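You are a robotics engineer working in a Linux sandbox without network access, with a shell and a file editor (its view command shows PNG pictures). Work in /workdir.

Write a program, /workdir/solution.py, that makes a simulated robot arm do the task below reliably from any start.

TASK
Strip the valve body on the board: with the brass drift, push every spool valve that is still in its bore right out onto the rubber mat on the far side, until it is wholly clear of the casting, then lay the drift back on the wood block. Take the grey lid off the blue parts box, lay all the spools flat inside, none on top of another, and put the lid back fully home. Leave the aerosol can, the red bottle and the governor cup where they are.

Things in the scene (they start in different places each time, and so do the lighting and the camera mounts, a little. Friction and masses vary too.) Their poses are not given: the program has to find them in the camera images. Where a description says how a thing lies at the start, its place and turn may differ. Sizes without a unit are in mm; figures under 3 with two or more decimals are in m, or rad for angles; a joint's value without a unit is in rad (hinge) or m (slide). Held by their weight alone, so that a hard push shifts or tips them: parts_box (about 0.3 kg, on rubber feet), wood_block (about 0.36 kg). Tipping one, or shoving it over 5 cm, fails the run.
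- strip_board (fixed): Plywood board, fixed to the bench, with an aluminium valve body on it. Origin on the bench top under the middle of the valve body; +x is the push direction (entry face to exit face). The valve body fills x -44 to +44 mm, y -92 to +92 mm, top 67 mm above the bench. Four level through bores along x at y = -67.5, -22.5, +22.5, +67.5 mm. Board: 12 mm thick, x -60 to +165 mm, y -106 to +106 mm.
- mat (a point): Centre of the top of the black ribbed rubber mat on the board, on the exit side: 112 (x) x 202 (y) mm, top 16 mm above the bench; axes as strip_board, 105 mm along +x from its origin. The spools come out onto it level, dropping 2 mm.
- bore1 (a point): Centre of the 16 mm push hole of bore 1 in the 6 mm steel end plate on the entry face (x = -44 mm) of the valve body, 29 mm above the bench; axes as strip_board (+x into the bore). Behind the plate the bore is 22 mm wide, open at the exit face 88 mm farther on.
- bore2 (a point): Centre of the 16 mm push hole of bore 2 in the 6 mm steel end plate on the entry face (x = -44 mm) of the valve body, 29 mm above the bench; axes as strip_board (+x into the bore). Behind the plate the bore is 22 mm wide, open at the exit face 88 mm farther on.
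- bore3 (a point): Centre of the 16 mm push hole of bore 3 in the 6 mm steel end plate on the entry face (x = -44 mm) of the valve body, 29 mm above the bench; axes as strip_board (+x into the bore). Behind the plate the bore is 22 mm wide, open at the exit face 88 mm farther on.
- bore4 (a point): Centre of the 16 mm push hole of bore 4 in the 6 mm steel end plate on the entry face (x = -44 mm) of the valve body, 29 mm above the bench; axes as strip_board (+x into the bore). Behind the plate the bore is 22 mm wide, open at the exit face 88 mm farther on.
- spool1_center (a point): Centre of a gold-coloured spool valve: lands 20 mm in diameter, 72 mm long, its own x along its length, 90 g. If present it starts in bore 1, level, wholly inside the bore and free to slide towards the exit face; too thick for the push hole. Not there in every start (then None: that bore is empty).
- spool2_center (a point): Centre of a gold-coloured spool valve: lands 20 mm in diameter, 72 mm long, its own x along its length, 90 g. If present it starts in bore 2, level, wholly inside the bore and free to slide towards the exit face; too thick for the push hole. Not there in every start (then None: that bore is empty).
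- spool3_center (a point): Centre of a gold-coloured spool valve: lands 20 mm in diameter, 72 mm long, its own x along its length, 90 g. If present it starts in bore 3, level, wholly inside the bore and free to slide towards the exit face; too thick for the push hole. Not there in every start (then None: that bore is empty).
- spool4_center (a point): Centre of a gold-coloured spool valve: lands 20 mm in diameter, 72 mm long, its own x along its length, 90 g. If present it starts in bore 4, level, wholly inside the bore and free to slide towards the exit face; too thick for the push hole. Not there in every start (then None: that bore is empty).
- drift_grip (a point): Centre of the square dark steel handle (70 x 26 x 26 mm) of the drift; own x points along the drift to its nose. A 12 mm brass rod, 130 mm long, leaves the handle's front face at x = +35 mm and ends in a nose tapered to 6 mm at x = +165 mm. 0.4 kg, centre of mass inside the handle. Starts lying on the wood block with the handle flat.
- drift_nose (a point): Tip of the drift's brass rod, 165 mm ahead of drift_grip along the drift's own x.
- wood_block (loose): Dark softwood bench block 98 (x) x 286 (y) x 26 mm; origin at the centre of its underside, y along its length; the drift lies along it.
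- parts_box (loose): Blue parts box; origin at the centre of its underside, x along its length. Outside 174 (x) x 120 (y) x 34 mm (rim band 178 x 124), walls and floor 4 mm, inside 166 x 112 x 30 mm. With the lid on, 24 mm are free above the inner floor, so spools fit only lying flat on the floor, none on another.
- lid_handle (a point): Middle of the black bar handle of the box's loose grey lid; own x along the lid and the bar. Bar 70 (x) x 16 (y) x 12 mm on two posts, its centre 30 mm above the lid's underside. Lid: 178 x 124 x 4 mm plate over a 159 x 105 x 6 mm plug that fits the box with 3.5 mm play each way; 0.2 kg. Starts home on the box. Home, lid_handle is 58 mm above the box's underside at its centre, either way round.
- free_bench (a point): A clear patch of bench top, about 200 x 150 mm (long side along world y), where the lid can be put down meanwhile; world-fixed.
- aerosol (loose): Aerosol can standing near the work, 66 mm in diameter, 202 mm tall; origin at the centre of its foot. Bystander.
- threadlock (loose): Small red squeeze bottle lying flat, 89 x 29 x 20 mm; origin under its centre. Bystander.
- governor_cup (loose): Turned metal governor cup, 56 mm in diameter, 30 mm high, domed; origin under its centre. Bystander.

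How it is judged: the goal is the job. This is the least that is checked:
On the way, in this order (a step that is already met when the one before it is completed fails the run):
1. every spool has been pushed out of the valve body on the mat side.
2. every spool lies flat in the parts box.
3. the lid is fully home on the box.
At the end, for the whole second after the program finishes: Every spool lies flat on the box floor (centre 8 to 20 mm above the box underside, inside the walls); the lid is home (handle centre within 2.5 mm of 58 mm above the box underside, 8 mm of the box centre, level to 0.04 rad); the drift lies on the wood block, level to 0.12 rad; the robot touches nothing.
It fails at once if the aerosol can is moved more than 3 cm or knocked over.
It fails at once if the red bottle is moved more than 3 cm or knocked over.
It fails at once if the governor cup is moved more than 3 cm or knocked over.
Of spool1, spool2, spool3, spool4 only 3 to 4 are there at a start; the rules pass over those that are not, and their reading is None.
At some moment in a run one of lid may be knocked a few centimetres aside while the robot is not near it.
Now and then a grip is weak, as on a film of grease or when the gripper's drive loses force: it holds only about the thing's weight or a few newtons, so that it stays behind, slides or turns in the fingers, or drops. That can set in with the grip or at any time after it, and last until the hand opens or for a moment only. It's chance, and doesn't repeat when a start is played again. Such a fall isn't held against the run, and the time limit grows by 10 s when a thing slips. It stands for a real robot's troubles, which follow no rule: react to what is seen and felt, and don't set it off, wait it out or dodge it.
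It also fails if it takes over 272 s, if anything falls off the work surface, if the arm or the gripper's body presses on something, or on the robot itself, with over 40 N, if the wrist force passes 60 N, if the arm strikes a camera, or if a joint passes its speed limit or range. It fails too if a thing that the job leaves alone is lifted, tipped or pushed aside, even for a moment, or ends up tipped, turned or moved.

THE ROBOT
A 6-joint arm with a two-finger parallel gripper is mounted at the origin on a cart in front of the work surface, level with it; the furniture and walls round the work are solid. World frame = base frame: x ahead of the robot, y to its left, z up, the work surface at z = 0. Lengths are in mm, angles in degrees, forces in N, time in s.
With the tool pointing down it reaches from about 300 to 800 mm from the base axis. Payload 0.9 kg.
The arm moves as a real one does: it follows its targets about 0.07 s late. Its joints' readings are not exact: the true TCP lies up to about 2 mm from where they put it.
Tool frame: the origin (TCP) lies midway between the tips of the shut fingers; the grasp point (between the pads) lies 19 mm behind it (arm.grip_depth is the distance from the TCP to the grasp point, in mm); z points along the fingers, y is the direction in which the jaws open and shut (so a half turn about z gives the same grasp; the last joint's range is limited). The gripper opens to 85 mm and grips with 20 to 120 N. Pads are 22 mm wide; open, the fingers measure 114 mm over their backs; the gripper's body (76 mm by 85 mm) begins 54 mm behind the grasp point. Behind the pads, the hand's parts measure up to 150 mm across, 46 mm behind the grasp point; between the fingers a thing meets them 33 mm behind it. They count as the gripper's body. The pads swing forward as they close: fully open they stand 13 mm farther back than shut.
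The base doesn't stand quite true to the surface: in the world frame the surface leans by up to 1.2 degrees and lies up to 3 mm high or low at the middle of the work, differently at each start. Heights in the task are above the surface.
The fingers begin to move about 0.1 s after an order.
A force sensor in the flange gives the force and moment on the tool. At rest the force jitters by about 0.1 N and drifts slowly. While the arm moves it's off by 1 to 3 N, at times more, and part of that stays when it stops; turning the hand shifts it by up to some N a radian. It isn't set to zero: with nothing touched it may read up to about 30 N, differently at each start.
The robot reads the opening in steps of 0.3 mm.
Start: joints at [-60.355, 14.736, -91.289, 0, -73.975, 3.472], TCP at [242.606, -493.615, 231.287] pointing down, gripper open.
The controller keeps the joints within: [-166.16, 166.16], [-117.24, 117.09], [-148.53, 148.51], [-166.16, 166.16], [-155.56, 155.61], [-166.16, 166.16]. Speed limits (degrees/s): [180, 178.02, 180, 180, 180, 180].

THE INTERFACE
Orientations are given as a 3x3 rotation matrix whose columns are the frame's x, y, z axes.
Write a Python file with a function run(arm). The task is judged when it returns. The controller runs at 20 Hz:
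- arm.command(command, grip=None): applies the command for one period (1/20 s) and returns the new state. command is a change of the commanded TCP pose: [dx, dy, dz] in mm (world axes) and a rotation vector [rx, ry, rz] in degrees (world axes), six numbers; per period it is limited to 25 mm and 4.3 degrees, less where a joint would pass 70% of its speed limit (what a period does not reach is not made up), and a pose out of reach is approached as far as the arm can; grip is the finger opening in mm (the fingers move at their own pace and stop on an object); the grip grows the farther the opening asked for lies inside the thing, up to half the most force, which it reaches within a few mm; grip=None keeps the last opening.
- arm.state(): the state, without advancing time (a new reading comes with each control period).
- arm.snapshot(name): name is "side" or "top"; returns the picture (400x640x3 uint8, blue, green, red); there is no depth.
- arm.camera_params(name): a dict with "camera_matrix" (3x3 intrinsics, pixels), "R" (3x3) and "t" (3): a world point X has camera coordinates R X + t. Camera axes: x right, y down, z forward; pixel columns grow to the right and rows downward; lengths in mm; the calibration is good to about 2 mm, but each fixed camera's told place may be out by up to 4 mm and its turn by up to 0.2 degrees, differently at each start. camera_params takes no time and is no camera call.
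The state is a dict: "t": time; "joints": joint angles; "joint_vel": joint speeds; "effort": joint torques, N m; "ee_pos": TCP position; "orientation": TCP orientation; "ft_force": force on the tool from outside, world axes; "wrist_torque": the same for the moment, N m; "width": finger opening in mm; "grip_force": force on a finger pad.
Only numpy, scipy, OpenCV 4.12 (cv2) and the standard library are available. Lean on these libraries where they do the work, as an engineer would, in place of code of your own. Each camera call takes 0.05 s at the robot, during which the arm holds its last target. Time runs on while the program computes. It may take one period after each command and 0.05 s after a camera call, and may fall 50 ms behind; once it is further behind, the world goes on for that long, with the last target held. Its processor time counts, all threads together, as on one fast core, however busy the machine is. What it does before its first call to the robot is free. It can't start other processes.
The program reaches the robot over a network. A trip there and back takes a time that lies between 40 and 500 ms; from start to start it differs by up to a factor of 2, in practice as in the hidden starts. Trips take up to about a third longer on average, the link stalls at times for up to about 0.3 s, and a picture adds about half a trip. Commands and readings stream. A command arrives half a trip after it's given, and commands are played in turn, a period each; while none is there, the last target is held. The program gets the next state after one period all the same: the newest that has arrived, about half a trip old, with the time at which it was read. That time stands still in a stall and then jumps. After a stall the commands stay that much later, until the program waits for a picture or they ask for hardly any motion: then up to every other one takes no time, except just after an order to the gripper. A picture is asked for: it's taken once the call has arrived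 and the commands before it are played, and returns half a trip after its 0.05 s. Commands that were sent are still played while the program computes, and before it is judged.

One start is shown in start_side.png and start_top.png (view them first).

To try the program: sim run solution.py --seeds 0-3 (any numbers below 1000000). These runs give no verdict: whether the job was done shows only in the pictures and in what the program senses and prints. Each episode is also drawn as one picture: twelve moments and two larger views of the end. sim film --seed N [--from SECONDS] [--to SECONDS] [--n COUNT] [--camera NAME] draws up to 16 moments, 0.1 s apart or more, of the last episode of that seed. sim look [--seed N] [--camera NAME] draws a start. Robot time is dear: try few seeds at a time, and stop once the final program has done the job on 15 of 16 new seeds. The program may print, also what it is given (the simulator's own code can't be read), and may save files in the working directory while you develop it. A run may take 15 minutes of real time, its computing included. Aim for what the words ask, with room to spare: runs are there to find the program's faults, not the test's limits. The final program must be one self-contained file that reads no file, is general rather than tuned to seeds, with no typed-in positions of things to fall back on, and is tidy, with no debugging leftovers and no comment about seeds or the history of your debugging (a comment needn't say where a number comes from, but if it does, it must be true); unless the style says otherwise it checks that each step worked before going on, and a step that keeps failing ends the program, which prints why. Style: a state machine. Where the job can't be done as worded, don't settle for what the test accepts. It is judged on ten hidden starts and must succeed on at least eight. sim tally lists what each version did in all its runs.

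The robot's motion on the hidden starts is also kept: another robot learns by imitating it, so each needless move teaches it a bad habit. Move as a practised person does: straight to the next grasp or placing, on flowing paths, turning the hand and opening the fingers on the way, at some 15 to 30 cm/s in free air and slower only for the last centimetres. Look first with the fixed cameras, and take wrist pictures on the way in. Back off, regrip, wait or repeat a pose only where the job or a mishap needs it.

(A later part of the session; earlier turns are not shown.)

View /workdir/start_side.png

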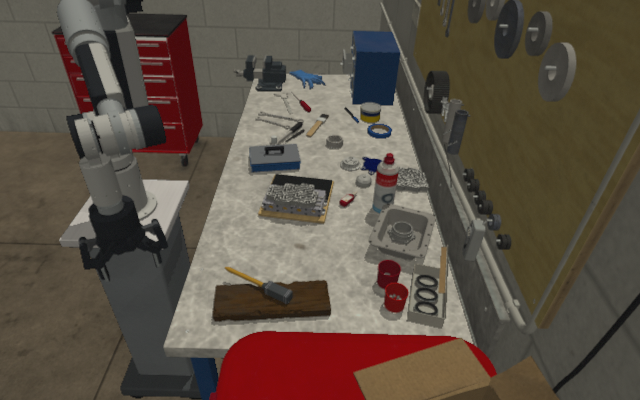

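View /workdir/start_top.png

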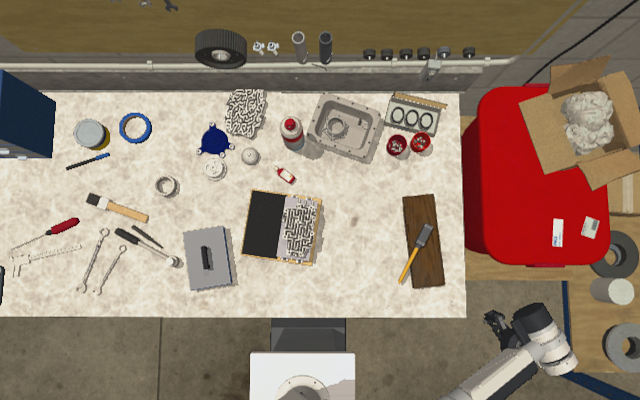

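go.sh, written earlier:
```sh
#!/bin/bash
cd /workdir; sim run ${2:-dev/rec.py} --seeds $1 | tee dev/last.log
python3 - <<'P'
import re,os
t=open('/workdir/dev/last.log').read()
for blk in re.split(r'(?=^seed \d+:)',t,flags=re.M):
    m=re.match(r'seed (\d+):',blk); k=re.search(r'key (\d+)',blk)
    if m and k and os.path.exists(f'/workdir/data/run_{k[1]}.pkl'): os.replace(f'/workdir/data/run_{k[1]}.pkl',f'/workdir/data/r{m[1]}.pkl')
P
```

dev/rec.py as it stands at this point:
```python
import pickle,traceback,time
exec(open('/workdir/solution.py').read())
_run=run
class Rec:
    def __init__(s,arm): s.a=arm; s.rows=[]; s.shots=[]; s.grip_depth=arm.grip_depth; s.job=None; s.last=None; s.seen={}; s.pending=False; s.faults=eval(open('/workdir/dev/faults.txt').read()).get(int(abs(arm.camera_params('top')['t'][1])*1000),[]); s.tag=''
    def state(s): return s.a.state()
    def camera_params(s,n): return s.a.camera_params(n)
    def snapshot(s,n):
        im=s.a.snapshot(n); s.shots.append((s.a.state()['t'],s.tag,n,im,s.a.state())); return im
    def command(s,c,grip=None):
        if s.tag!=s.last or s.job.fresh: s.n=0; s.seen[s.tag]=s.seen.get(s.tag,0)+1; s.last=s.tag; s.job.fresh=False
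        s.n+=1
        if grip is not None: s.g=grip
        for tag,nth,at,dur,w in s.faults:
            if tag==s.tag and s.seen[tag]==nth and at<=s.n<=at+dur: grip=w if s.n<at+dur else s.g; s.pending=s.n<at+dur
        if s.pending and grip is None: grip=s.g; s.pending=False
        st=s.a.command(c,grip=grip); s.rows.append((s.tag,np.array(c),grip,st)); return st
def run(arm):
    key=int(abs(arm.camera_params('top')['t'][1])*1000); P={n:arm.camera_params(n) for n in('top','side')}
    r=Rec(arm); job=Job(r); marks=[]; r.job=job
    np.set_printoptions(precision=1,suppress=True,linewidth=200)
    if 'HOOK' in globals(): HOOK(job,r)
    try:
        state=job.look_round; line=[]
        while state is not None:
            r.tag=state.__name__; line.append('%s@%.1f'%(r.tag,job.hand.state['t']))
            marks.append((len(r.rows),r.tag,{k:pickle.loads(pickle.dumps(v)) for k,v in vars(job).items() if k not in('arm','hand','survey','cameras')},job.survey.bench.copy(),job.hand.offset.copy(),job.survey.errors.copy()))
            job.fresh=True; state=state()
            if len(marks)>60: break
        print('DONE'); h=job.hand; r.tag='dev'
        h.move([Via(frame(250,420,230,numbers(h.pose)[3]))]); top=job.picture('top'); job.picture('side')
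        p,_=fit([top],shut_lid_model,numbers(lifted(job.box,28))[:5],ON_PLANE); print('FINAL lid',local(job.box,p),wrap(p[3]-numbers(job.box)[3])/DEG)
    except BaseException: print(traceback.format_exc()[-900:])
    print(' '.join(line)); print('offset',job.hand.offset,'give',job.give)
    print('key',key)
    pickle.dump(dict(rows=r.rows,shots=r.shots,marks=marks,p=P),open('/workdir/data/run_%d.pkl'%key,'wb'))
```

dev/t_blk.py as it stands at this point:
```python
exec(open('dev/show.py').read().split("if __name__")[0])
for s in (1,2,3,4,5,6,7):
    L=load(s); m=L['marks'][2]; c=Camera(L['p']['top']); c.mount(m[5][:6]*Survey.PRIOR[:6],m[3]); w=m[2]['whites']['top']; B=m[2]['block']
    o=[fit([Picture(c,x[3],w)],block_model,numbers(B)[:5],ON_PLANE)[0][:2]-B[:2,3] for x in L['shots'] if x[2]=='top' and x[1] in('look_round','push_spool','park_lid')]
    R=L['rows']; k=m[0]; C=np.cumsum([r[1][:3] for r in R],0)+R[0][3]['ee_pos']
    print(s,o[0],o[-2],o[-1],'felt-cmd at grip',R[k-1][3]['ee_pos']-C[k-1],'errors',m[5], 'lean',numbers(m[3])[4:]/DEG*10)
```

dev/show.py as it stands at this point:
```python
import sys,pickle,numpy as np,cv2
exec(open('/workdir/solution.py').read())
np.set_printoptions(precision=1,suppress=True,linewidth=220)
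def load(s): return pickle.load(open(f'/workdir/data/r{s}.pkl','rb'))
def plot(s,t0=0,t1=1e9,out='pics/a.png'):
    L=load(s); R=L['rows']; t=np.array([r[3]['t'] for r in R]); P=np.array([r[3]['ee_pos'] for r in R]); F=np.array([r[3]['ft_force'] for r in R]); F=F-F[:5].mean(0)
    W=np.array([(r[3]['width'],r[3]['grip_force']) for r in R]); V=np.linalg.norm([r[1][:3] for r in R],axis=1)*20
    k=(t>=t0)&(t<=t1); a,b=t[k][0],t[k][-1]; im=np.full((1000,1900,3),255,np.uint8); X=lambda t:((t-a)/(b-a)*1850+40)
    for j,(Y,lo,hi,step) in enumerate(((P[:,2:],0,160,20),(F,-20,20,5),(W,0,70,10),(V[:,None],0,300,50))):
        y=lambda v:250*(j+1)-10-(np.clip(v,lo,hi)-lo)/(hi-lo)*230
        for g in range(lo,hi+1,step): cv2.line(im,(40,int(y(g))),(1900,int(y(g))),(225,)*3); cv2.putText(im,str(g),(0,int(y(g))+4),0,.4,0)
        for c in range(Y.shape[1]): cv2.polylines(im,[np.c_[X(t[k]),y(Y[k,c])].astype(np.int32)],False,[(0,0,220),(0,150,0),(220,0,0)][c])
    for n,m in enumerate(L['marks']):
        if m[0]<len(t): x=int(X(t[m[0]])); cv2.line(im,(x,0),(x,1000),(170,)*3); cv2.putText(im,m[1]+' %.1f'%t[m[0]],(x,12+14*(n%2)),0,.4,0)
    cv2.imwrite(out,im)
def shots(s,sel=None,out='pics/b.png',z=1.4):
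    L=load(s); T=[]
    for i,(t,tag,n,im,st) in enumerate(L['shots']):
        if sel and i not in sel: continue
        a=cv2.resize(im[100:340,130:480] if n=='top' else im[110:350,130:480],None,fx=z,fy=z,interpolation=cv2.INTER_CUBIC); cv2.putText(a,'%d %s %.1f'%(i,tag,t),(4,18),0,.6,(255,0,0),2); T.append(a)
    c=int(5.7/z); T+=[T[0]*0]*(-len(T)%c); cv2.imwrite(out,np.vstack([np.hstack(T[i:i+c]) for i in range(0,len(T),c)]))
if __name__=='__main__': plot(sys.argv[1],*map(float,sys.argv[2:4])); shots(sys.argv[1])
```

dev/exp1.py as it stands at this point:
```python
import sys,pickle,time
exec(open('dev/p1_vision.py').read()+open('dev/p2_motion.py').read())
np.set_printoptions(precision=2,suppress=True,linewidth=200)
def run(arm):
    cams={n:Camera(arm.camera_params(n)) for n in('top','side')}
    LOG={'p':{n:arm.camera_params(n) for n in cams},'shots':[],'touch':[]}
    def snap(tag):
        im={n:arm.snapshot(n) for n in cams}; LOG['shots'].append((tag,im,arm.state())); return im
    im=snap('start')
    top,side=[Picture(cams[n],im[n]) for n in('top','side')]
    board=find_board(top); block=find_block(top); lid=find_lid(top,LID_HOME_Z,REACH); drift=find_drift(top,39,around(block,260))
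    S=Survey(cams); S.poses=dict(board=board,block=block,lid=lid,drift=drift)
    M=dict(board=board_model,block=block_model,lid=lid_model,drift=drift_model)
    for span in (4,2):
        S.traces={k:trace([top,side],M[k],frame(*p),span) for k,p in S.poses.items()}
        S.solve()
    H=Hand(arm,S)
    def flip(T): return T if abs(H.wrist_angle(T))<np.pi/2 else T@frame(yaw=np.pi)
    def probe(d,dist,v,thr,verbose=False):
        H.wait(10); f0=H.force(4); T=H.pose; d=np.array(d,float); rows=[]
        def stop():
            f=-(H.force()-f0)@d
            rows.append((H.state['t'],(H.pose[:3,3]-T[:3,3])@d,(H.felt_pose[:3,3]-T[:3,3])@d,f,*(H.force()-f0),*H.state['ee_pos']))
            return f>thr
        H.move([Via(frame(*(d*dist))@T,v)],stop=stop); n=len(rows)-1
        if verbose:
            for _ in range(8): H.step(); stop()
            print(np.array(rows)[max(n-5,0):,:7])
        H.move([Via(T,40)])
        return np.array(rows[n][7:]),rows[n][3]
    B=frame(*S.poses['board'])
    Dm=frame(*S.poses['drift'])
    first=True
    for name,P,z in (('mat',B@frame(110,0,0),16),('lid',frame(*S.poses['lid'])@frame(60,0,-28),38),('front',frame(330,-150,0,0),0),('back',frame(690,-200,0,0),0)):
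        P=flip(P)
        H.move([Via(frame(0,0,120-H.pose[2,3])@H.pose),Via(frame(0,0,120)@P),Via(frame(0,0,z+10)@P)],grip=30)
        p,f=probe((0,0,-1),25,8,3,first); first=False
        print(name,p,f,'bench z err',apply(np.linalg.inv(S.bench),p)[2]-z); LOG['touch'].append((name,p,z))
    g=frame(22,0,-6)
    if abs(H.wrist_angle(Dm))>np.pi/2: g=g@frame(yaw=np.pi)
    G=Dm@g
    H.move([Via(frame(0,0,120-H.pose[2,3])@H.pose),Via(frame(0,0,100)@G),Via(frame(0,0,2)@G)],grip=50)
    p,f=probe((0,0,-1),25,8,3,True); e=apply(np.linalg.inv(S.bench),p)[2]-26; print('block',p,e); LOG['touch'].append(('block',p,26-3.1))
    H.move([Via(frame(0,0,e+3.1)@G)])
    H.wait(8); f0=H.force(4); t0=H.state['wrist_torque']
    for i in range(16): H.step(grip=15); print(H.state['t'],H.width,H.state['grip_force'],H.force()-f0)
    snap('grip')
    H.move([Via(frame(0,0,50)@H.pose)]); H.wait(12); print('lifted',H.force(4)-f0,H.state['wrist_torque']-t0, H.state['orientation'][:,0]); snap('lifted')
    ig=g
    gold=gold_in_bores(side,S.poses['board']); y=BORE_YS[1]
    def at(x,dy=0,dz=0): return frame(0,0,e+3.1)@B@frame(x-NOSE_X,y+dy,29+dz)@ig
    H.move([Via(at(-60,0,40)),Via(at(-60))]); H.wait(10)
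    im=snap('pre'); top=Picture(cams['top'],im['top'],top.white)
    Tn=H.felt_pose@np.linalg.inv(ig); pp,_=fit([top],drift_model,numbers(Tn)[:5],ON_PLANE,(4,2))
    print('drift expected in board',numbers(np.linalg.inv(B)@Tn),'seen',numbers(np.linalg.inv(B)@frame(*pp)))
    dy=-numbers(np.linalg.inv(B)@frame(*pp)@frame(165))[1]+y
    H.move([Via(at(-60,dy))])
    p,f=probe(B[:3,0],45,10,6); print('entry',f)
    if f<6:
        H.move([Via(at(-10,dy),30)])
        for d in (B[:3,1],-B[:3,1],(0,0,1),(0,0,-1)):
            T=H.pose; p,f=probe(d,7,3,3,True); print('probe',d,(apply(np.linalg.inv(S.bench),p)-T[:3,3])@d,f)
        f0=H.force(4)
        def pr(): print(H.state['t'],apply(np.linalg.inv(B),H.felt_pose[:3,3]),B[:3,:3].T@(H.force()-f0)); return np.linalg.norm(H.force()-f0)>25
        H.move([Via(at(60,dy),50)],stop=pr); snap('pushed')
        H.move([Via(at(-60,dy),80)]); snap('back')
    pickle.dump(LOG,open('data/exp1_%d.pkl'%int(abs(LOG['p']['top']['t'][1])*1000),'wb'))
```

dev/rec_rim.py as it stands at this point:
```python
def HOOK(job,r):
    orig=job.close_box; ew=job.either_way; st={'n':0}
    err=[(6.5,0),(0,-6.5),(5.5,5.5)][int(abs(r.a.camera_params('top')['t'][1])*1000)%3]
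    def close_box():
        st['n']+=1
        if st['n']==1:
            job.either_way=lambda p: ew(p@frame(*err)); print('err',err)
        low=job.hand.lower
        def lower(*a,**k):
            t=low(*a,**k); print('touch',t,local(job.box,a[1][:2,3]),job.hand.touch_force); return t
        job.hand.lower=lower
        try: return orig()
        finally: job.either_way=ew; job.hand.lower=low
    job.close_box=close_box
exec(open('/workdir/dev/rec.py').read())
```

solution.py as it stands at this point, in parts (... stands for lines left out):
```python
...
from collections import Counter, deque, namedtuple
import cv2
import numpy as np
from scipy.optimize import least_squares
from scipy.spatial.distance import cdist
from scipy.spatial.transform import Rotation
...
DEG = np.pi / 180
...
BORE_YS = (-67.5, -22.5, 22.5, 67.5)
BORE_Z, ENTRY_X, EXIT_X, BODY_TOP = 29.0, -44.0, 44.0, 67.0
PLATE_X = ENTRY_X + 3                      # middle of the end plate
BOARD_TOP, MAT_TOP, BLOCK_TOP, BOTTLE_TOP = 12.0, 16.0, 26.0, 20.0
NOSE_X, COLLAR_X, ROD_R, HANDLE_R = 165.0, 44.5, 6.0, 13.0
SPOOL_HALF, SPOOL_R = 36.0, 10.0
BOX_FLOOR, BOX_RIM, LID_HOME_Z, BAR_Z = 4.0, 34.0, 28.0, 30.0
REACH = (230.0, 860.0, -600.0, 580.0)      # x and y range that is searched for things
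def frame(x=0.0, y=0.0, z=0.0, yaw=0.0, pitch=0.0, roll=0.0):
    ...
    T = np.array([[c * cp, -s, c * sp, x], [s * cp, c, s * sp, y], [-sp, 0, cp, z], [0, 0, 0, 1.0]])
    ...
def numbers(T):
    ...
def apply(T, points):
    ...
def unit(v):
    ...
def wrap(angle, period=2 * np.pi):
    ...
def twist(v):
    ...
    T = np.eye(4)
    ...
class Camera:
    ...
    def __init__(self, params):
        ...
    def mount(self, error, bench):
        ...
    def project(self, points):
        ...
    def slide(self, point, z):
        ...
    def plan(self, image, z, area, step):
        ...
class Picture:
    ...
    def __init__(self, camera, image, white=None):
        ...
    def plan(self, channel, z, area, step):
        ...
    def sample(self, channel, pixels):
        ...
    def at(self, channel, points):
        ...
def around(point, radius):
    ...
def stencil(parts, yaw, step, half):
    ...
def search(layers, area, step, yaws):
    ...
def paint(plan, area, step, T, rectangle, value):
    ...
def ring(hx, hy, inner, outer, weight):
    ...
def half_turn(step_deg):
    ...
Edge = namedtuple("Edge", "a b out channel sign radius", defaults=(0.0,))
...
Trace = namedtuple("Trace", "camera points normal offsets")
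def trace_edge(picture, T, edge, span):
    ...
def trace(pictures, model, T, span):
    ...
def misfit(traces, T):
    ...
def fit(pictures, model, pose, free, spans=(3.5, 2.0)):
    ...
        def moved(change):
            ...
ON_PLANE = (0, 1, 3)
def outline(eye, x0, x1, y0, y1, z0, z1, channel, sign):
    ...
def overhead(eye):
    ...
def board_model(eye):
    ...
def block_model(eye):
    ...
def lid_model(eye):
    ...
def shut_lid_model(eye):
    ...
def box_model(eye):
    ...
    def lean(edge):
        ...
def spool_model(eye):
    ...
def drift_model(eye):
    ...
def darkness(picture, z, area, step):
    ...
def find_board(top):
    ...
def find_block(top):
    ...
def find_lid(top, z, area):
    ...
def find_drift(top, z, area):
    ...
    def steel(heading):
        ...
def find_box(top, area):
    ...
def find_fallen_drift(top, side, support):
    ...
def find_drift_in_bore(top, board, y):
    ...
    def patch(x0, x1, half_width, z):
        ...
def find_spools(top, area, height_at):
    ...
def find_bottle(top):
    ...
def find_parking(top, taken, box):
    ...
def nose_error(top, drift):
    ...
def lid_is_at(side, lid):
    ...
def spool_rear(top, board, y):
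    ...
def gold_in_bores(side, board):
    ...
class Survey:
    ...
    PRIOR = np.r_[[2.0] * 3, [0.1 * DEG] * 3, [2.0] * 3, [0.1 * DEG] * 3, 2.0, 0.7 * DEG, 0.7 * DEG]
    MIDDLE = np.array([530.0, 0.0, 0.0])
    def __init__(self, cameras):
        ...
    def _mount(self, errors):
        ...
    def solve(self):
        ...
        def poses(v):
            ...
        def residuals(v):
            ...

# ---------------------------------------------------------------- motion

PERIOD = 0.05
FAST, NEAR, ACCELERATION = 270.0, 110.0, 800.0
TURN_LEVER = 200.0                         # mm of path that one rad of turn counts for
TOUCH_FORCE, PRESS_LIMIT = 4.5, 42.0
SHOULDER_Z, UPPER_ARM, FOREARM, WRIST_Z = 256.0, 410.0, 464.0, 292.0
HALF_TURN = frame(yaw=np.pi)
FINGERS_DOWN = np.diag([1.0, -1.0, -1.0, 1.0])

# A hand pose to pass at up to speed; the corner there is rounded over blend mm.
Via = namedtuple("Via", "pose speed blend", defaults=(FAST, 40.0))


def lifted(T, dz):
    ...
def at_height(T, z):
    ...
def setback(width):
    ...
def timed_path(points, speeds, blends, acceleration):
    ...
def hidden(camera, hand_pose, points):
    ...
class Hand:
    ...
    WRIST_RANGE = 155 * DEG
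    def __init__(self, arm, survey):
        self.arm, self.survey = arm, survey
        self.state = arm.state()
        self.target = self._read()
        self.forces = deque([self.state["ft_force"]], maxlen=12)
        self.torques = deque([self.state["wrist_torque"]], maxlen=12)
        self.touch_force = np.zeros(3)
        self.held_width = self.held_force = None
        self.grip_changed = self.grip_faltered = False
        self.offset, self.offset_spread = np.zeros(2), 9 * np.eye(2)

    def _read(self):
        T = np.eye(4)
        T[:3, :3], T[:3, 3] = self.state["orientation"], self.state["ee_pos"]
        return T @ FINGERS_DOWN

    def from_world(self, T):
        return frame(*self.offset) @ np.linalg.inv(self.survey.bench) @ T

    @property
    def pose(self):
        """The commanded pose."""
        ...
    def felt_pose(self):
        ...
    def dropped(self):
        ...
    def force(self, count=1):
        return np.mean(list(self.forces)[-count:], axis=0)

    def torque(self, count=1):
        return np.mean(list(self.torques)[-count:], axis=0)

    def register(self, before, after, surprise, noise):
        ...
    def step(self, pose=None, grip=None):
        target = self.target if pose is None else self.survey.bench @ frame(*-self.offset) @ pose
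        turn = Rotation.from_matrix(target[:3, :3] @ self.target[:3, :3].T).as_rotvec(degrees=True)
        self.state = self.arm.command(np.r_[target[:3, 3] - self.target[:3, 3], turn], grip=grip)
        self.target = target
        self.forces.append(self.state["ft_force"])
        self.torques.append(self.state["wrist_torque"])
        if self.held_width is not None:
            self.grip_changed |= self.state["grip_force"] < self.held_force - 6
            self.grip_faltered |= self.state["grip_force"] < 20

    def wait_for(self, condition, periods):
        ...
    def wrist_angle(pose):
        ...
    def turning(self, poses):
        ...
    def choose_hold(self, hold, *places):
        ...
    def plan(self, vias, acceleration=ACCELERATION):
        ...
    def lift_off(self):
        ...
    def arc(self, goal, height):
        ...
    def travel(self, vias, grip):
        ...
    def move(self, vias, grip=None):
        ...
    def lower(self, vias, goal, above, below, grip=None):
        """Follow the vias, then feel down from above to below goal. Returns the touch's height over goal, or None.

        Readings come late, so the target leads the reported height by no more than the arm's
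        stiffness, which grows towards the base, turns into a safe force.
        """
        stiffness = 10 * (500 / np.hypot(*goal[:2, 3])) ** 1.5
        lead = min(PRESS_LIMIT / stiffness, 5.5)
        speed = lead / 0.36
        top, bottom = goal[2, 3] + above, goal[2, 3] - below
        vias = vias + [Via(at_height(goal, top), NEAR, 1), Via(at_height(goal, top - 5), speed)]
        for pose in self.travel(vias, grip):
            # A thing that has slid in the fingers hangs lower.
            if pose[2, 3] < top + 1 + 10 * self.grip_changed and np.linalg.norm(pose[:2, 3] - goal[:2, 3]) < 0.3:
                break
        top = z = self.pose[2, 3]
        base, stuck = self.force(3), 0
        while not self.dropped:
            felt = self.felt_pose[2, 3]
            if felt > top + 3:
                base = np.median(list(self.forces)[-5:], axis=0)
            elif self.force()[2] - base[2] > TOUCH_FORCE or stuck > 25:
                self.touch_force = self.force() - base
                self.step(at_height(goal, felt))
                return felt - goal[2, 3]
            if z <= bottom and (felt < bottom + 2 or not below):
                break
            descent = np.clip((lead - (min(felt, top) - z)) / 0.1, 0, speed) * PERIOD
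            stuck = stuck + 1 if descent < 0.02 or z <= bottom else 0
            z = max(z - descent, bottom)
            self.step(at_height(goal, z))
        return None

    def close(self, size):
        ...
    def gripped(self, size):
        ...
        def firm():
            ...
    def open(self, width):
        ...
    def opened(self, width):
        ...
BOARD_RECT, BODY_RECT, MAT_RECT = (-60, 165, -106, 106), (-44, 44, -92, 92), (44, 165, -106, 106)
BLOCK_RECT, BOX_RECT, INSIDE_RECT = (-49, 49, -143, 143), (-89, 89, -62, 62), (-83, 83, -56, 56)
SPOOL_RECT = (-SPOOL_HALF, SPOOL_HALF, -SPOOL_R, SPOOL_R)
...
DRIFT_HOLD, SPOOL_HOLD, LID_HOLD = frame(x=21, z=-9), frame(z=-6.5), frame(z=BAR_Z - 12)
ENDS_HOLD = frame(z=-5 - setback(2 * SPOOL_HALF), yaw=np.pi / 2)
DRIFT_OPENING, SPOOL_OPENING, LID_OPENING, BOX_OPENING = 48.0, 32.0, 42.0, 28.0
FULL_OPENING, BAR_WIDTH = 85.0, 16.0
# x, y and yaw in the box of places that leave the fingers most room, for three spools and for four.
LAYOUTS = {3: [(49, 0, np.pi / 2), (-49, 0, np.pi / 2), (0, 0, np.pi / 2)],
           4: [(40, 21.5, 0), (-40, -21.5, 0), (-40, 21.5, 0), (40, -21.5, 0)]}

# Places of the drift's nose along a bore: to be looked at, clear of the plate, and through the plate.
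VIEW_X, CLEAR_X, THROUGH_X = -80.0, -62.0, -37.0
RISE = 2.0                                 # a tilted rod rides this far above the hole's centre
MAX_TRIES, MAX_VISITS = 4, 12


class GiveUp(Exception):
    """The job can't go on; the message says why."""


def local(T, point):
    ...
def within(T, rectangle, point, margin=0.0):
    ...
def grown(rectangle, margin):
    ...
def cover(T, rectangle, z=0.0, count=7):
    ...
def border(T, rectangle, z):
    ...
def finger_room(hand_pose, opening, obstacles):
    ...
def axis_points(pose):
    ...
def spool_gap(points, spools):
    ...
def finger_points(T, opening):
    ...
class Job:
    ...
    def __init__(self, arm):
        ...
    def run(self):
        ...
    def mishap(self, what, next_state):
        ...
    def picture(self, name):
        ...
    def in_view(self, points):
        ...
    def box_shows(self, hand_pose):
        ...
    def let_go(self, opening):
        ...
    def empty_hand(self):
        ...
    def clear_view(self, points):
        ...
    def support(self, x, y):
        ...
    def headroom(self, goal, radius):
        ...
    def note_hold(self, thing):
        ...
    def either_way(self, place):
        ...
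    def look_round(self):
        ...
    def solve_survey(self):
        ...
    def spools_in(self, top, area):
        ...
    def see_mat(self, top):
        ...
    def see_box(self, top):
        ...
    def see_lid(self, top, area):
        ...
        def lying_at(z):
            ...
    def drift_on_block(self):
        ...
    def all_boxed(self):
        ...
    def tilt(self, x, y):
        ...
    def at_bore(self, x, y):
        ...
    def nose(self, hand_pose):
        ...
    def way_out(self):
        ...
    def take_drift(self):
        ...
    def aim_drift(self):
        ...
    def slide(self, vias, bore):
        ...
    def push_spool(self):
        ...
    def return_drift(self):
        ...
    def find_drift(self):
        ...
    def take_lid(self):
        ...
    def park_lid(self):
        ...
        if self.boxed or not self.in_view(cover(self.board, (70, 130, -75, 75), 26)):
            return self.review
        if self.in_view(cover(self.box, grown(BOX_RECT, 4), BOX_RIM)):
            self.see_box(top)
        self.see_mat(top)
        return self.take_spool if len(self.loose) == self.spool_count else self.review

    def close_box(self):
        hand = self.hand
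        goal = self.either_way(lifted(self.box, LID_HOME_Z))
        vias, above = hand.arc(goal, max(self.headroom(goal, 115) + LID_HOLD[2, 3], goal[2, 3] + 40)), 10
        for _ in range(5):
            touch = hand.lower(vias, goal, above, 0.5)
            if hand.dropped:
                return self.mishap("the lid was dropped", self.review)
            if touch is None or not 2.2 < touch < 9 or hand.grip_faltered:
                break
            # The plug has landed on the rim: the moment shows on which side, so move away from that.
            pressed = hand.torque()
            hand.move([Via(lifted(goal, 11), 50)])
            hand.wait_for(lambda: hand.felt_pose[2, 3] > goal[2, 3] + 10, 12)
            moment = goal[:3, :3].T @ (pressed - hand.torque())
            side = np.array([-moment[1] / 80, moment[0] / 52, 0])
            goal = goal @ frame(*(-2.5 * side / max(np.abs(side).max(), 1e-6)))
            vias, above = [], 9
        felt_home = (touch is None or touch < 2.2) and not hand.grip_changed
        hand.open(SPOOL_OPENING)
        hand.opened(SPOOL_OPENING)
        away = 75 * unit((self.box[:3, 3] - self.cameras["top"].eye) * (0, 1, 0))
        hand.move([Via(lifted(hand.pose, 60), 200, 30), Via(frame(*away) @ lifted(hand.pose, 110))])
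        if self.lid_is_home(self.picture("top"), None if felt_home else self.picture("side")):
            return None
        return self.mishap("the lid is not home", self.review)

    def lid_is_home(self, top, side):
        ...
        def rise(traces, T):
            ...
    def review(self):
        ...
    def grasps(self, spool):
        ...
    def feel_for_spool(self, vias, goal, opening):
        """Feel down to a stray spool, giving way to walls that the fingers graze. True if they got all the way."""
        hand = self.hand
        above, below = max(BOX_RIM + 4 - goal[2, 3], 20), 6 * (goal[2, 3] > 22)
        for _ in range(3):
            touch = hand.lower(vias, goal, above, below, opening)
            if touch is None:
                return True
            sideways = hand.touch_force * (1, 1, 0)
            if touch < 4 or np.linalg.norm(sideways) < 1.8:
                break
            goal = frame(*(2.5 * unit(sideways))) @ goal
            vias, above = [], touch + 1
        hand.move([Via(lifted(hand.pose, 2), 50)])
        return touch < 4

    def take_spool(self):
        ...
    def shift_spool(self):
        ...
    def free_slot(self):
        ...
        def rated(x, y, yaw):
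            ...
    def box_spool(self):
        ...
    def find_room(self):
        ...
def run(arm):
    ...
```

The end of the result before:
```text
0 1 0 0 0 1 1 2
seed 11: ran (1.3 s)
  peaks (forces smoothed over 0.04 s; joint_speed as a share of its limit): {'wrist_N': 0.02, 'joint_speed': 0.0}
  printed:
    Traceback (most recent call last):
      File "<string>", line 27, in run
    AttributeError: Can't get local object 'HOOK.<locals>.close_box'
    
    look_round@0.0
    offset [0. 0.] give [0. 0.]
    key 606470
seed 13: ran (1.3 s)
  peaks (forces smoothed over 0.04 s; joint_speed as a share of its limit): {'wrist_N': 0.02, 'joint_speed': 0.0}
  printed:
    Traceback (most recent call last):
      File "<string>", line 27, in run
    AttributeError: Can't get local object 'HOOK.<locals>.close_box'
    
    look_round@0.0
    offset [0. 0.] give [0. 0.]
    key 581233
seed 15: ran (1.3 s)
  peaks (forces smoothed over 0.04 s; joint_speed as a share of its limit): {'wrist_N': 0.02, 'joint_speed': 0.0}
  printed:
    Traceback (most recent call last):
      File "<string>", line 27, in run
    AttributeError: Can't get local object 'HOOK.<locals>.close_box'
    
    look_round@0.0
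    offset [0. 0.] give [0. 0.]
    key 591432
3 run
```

```bash
cd /workdir && sed -i "s/if k not in('arm','hand','survey','cameras')/if k not in('arm','hand','survey','cameras') and not callable(v)/" dev/rec.py; dev/go.sh 11,13,15 dev/rec_rim.py
```

```text
seed 11: ran (87.5 s, 2.01 s of it while the program computed)
  peaks (forces smoothed over 0.04 s; joint_speed as a share of its limit): {'wrist_N': 41.36, 'joint_speed': 0.44}
  printed:
    err (5.5, 5.5)
    touch 5.811915619564431 [6.1 5.5 0. ] [-3.2 -2.3 16.4]
    touch 6.045634971726393 [8.5 8.  0. ] [-0.3 -0.4  4.8]
    touch 5.965866340081831 [11.   9.3  0. ] [-1.4 -0.2 13.3]
    touch 5.947614293915059 [13.1 11.8  0. ] [-2.5 -0.4 15.6]
    touch 6.00779542812915 [15.6 12.8  0. ] [-2.1 -0.2 10.5]
    58.4 s: the lid is not home
    touch None [0.2 0.  0. ] [-2.1 -0.2 10.5]
    DONE
    FINAL lid [-1.9 -1.1  0. ] 0.16662554576939545
    look_round@0.0 take_drift@0.3 aim_drift@4.5 push_spool@6.7 push_spool@9.2 push_spool@12.7 return_drift@16.2 take_lid@19.8 park_lid@25.0 take_spool@29.0 box_spool@31.2 take_spool@33.9 box_spool@36.2 take_spool@39.0 box_spool@41.6 take_lid@45.4 close_box@48.1 review@58.4 take_lid@60.0 park_lid@66.0 review@74.7 take_lid@76.8 close_box@79.8
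    offset [-2.7  1.5] give [-0.  0.]
    key 606470
seed 13: ran (103.28 s, 2.32 s of it while the program computed)
  peaks (forces smoothed over 0.04 s; joint_speed as a share of its limit): {'wrist_N': 37.09, 'joint_speed': 0.42}
  printed:
    err (0, -6.5)
    touch 4.563627481479699 [-0.1 -6.5  0. ] [-0.7 -0.5  6. ]
    touch 5.244935457581832 [-2.6 -5.9  0. ] [-1.7 -0.6  9.4]
    touch 5.302344527034023 [-5.1 -7.7  0. ] [-1.7  0.6  9.1]
    touch 5.27957877680133 [-7.6 -8.8  0. ] [-1.9 -0.9 12.8]
    touch 5.371975880813324 [ -9.9 -11.3   0. ] [-0.8  0.6  4.6]
    74.9 s: the lid is not home
    touch None [-0.2  0.   0. ] [-0.8  0.6  4.6]
    DONE
    FINAL lid [-1.6  1.9  0. ] 0.007492457759684709
    look_round@0.0 take_drift@0.4 aim_drift@4.9 push_spool@7.5 push_spool@10.0 push_spool@13.8 push_spool@17.3 return_drift@21.0 take_lid@25.4 park_lid@30.4 take_spool@34.6 box_spool@37.0 take_spool@40.0 box_spool@42.8 take_spool@45.8 box_spool@48.4 take_spool@52.2 box_spool@54.9 take_lid@58.7 close_box@62.4 review@74.9 take_lid@76.6 park_lid@82.3 review@89.8 take_lid@91.9 close_box@94.9
    offset [-0.2  2.1] give [0. 0.]
    key 581233
seed 15: ran (55.66 s, 1.18 s of it while the program computed)
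  peaks (forces smoothed over 0.04 s; joint_speed as a share of its limit): {'wrist_N': 16.77, 'joint_speed': 0.27}
  printed:
    err (6.5, 0)
    touch 3.21187519950098 [6.1 0.  0. ] [ 1.  -0.7  6. ]
    touch None [ 3.6 -1.5  0. ] [ 1.  -0.7  6. ]
    DONE
    FINAL lid [ 1.3 -1.4  0. ] -0.2074982218291776
    look_round@0.0 take_drift@0.3 aim_drift@4.2 push_spool@5.9 push_spool@8.7 push_spool@12.5 return_drift@15.9 take_lid@19.7 park_lid@25.0 take_spool@28.8 box_spool@31.1 take_spool@33.2 box_spool@35.2 take_spool@37.5 box_spool@39.8 take_lid@42.9 close_box@46.1
    offset [-3.4  2.4] give [0. 0.]
    key 591432
seed 11 drawn, picture: /workdir/pics/film_48_11.png
seed 13 drawn, picture: /workdir/pics/film_48_13.png
seed 15 drawn, picture: /workdir/pics/film_48_15.png
3 run
```

```bash
cd /workdir && cat > dev/t_rim.py <<'P'
exec(open('dev/show.py').read().split("if __name__")[0])
for s in (11,13,15):
    L=load(s); M=L['marks']; R=L['rows']; i=[i for i,m in enumerate(M) if m[1]=='close_box'][0]
    a=M[i][0]; b=M[i+1][0] if i+1<len(M) else len(R); box=M[i][2]['box'][:3,:3]
    F=np.array([r[3]['ft_force'] for r in R[a:b]]); T=np.array([r[3]['wrist_torque'] for r in R[a:b]])*1000
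    from scipy.signal import find_peaks
    for k in find_peaks(F[:,2]-np.median(F[:,2]),height=7,distance=12)[0]:
        if k<15: continue
        f=box.T@(F[k]-np.median(F[k-12:k-6],0)); t=box.T@(T[k]-np.median(T[k-12:k-6],0))
        out=[]
        for lev in (0,100,170,230):
            m=t-np.cross((0,0,-lev),f); out.append(np.array([-m[1],m[0]])/f[2])
        print(s,k,f,t,*out)
P
python3 dev/t_rim.py
```

```text
11 61 [-4.5 -2.7 22.8] [-447.3  726.3   -0.9] [-31.9 -19.7] [-12.2  -7.9] [1.5 0.4] [13.3  7.4]
11 87 [-3.  -0.3 15.8] [-207.6  550.6    7.8] [-34.9 -13.2] [-15.7 -11.4] [ -2.2 -10.3] [ 9.3 -9.2]
11 117 [-2.9 -1.2 19.8] [-343.   612.8   -8.9] [-30.9 -17.3] [-16.3 -11.2] [-6.1 -7. ] [ 2.7 -3.3]
11 140 [-4.3 -0.3 19.2] [-222.3  727.5  -11.3] [-38.  -11.6] [-15.3  -9.8] [ 0.5 -8.6] [14.1 -7.5]
11 164 [-4.9 -0.4 19.9] [-207.   774.7  -13.3] [-38.9 -10.4] [-14.1  -8.1] [ 3.2 -6.6] [18.1 -5.2]
13 81 [ 2.4  3.3 17. ] [ -24.2 -349.6   31. ] [20.6 -1.4] [  6.4 -20.9] [ -3.5 -34.5] [-12.  -46.1]
13 113 [ 3.5  3.8 22.5] [ 580.4 -605.5   31. ] [26.9 25.8] [11.2  8.8] [ 0.3 -3.1] [ -9.1 -13.3]
13 142 [ 3.6  2.1 20.1] [ 290.2 -747.8   -3. ] [37.1 14.4] [19.5  4.2] [ 7.1 -3. ] [-3.5 -9.2]
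13 172 [ 4.5  2.7 24.1] [ 459.5 -814.8    9.5] [33.8 19.1] [15.   7.9] [1.8 0.1] [-9.5 -6.6]
13 201 [ 3.2  2.4 19.2] [ 523.2 -619.5   -4.1] [32.3 27.3] [15.5 15. ] [3.7 6.4] [-6.4 -1. ]
15 67 [-0.9  1.6 10.6] [ 140.7 -545.4   46.5] [51.7 13.3] [60.  -1.5] [ 65.9 -11.9] [ 70.9 -20.7]
```

```bash
cd /workdir && python3 - <<'P'
def sub(path,a,b):
    s=open(path).read(); assert s.count(a)==1,(a,s.count(a)); open(path,'w').write(s.replace(a,b))
V,M,J='dev/p1_vision.py','dev/p2_motion.py','dev/p3_job.py'
sub(M,'''        self.forces = deque([self.state["ft_force"]], maxlen=12)
        self.torques = deque([self.state["wrist_torque"]], maxlen=12)
        self.touch_force = np.zeros(3)
''','''        self.loads = deque([self._load()], maxlen=5)
        self.touch_load = np.zeros(6)
''')
sub(M,'''    def from_world(''','''    def _load(self):
        """Force on the tool in N, and moment about the fingertips in N mm."""
        force = self.state["ft_force"]
        return np.r_[force, 1000 * self.state["wrist_torque"] + np.cross((0, 0, SENSOR_Z), force)]

    def from_world(''')
sub(M,"SHOULDER_Z, UPPER_ARM, FOREARM, WRIST_Z = 256.0, 410.0, 464.0, 292.0\n","SHOULDER_Z, UPPER_ARM, FOREARM = 256.0, 410.0, 464.0\nSENSOR_Z, WRIST_Z = 240.0, 292.0           # heights above the TCP\n")
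sub(M,'''        return np.mean(list(self.forces)[-count:], axis=0)

    def torque(self, count=1):
        return np.mean(list(self.torques)[-count:], axis=0)
''','''        return np.mean(list(self.loads)[-count:], axis=0)[:3]
''')
sub(M,'''        self.forces.append(self.state["ft_force"])
        self.torques.append(self.state["wrist_torque"])
''','''        self.loads.append(self._load())
''')
sub(M,"base, stuck = self.force(3), 0","base, stuck = np.mean(list(self.loads)[-3:], axis=0), 0")
sub(M,"np.median(list(self.forces)[-5:], axis=0)","np.median(self.loads, axis=0)")
sub(M,'''                self.touch_force = self.force() - base
                self.step(at_height(goal, felt))
''','''                self.step(at_height(goal, felt))
                self.touch_load = self.loads[-1] - base
''')
sub(J,"hand.touch_force * (1, 1, 0)","hand.touch_load[:3] * (1, 1, 0)")
s=open(J).read()
a=s.index("    def close_box"); b=s.index("        felt_home =")
s=s[:a]+'''    def close_box(self):
        hand = self.hand
        home = goal = self.either_way(lifted(self.box, LID_HOME_Z))
        height = max(self.headroom(goal, 115) + LID_HOLD[2, 3], goal[2, 3] + 40)
        touch, shift = hand.lower(hand.arc(goal, height), goal, 10, 0.5), np.zeros(2)
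        for _ in range(MAX_TRIES):
            if touch is None or not 2.2 < touch < 9 or hand.grip_faltered:
                break
            # The plug has landed on the rim: the moment shows on which side, so move away from that.
            moment = home[:3, :3].T @ hand.touch_load[3:]
            side = np.array([-moment[1] / 80, moment[0] / 52])
            shift = np.clip(shift - 3 * side / max(np.abs(side).max(), 1e-6), -5, 5)
            goal = home @ frame(*shift)
            hand.move([Via(at_height(hand.pose, goal[2, 3] + 10), 50)])
            hand.wait_for(lambda: hand.felt_pose[2, 3] > goal[2, 3] + 8.5, 10)
            touch = hand.lower([], goal, 9, 0.5)
        if hand.dropped:
            return self.mishap("the lid was dropped", self.review)
'''+s[b:]
open(J,'w').write(s)
P
cat dev/p1_vision.py dev/p2_motion.py dev/p3_job.py > solution.py; sed -i 's/job.hand.touch_force/job.hand.touch_load/; s/err=\[.*\]\[int/err=[(6.5,0),(0,-6.5),(5.5,5.5)][int/' dev/rec_rim.py; dev/go.sh 11,13 dev/rec_rim.py
```

```text
seed 11: ran (80.31 s, 2.15 s of it while the program computed)
  peaks (forces smoothed over 0.04 s; joint_speed as a share of its limit): {'wrist_N': 20.17, 'joint_speed': 0.44}
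  printed:
    err (5.5, 5.5)
    touch 10.55076495725266 [6.1 5.5 0. ] [  -2.6   -3.1   15.2  330.4 -243.5    5.4]
    52.5 s: the lid is not home
    touch None [0.3 0.  0. ] [  -0.7   -2.1    5.7  671.5 -120.4   25.7]
    DONE
    FINAL lid [-2.7 -1.2  0. ] 0.14819187756563337
    look_round@0.0 take_drift@0.3 aim_drift@4.6 push_spool@6.8 push_spool@9.3 push_spool@12.8 return_drift@16.3 take_lid@19.9 park_lid@25.1 take_spool@29.1 box_spool@31.4 take_spool@33.6 box_spool@35.9 take_spool@38.8 box_spool@41.3 take_lid@45.0 close_box@47.7 review@52.5 take_lid@54.2 park_lid@59.9 review@67.6 take_lid@69.7 close_box@72.6
    offset [-2.7  1.5] give [-0.  0.]
    key 606470
seed 13: ran (73.66 s, 1.29 s of it while the program computed)
  peaks (forces smoothed over 0.04 s; joint_speed as a share of its limit): {'wrist_N': 20.71, 'joint_speed': 0.42}
  printed:
    err (0, -6.5)
    touch 3.592076539434842 [-0.1 -6.5  0. ] [  -1.2   -1.8    4.6  363.7 -259.5    7. ]
    touch None [ 0.6 -3.5  0. ] [  -1.2   -1.8    4.6  363.7 -259.5    7. ]
    DONE
    FINAL lid [-1.1 -1.3  0. ] 0.12743288111167456
    look_round@0.0 take_drift@0.4 aim_drift@4.9 push_spool@7.5 push_spool@10.0 push_spool@13.8 push_spool@17.3 return_drift@21.0 take_lid@25.4 park_lid@30.4 take_spool@34.6 box_spool@37.0 take_spool@40.0 box_spool@42.8 take_spool@45.8 box_spool@48.5 take_spool@52.2 box_spool@55.0 take_lid@58.5 close_box@62.3
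    offset [-0.2  2.1] give [0. 0.]
    key 581233
seed 11 drawn, picture: /workdir/pics/film_50_11.png
seed 13 drawn, picture: /workdir/pics/film_50_13.png
2 run
```

```bash
cd /workdir && python3 dev/show.py 11 44 80
```

View /workdir/pics/a.png

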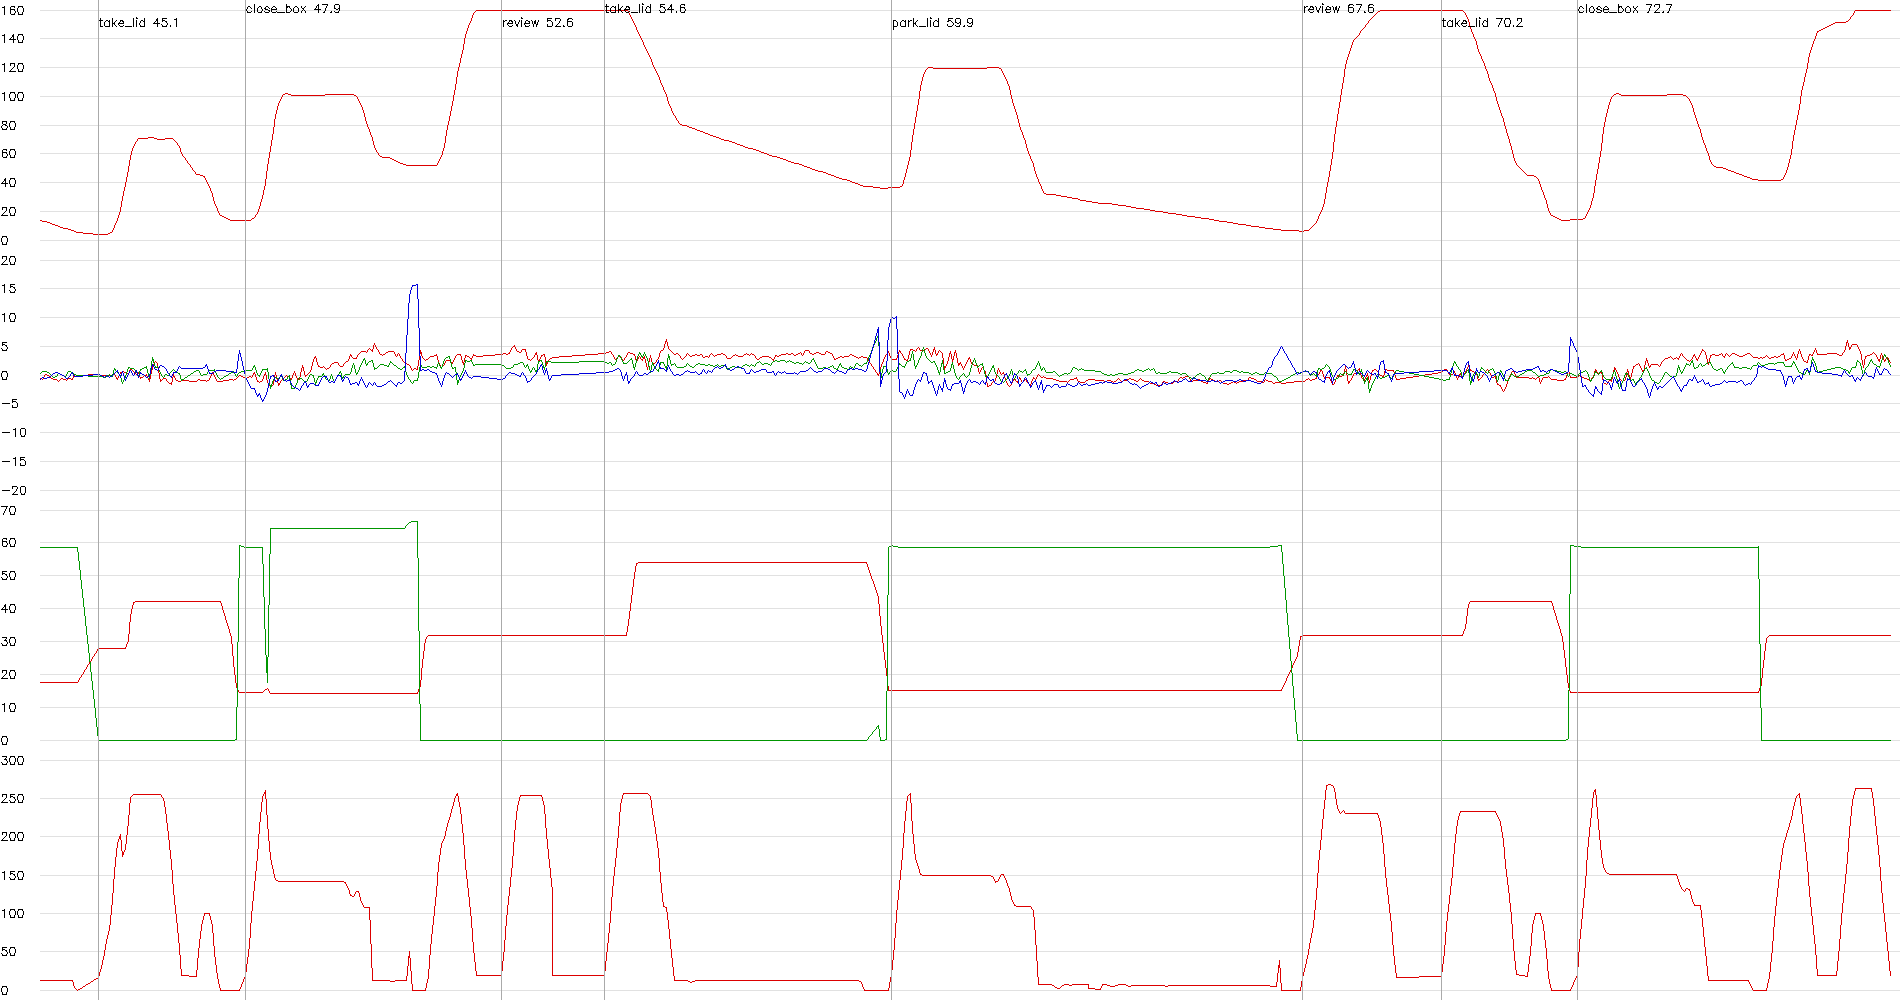

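```bash
cd /workdir && sed -i 's/if touch is None or not 2.2 < touch < 9 or hand.grip_faltered:/if touch is None or not 2.2 < touch < 9 or hand.grip_changed:/; s/MAX_TRIES, MAX_VISITS = 4, 12/MAX_TRIES, MAX_VISITS = 5, 14/' dev/p3_job.py && cat dev/p1_vision.py dev/p2_motion.py dev/p3_job.py > solution.py && python3 -m pyflakes solution.py; sim run solution.py --seeds 200-203
```

```text
seed 200: ran (74.44 s, 1.43 s of it while the program computed)
  peaks (forces smoothed over 0.04 s; joint_speed as a share of its limit): {'wrist_N': 24.96, 'joint_speed': 0.43}
  printed:
    29.5 s: the lid was dropped
    Done: the spools are boxed, the lid is home and the drift is on its block.
seed 201: ran (51.19 s, 1.07 s of it while the program computed)
  peaks (forces smoothed over 0.04 s; joint_speed as a share of its limit): {'wrist_N': 24.99, 'joint_speed': 0.35}
  printed:
    Done: the spools are boxed, the lid is home and the drift is on its block.
seed 202: ran (69.65 s, 1.07 s of it while the program computed)
  peaks (forces smoothed over 0.04 s; joint_speed as a share of its limit): {'wrist_N': 21.5, 'joint_speed': 0.3}
  printed:
    Done: the spools are boxed, the lid is home and the drift is on its block.
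seed 203: ran (57.83 s, 1.27 s of it while the program computed)
  peaks (forces smoothed over 0.04 s; joint_speed as a share of its limit): {'wrist_N': 28.57, 'joint_speed': 0.42}
  printed:
    Done: the spools are boxed, the lid is home and the drift is on its block.
seed 200 drawn, picture: /workdir/pics/film_54_200.png
seed 201 drawn, picture: /workdir/pics/film_54_201.png
seed 202 drawn, picture: /workdir/pics/film_54_202.png
seed 203 drawn, picture: /workdir/pics/film_54_203.png
4 run
```

View /workdir/pics/film_54_200.png

View /workdir/pics/film_54_202.png

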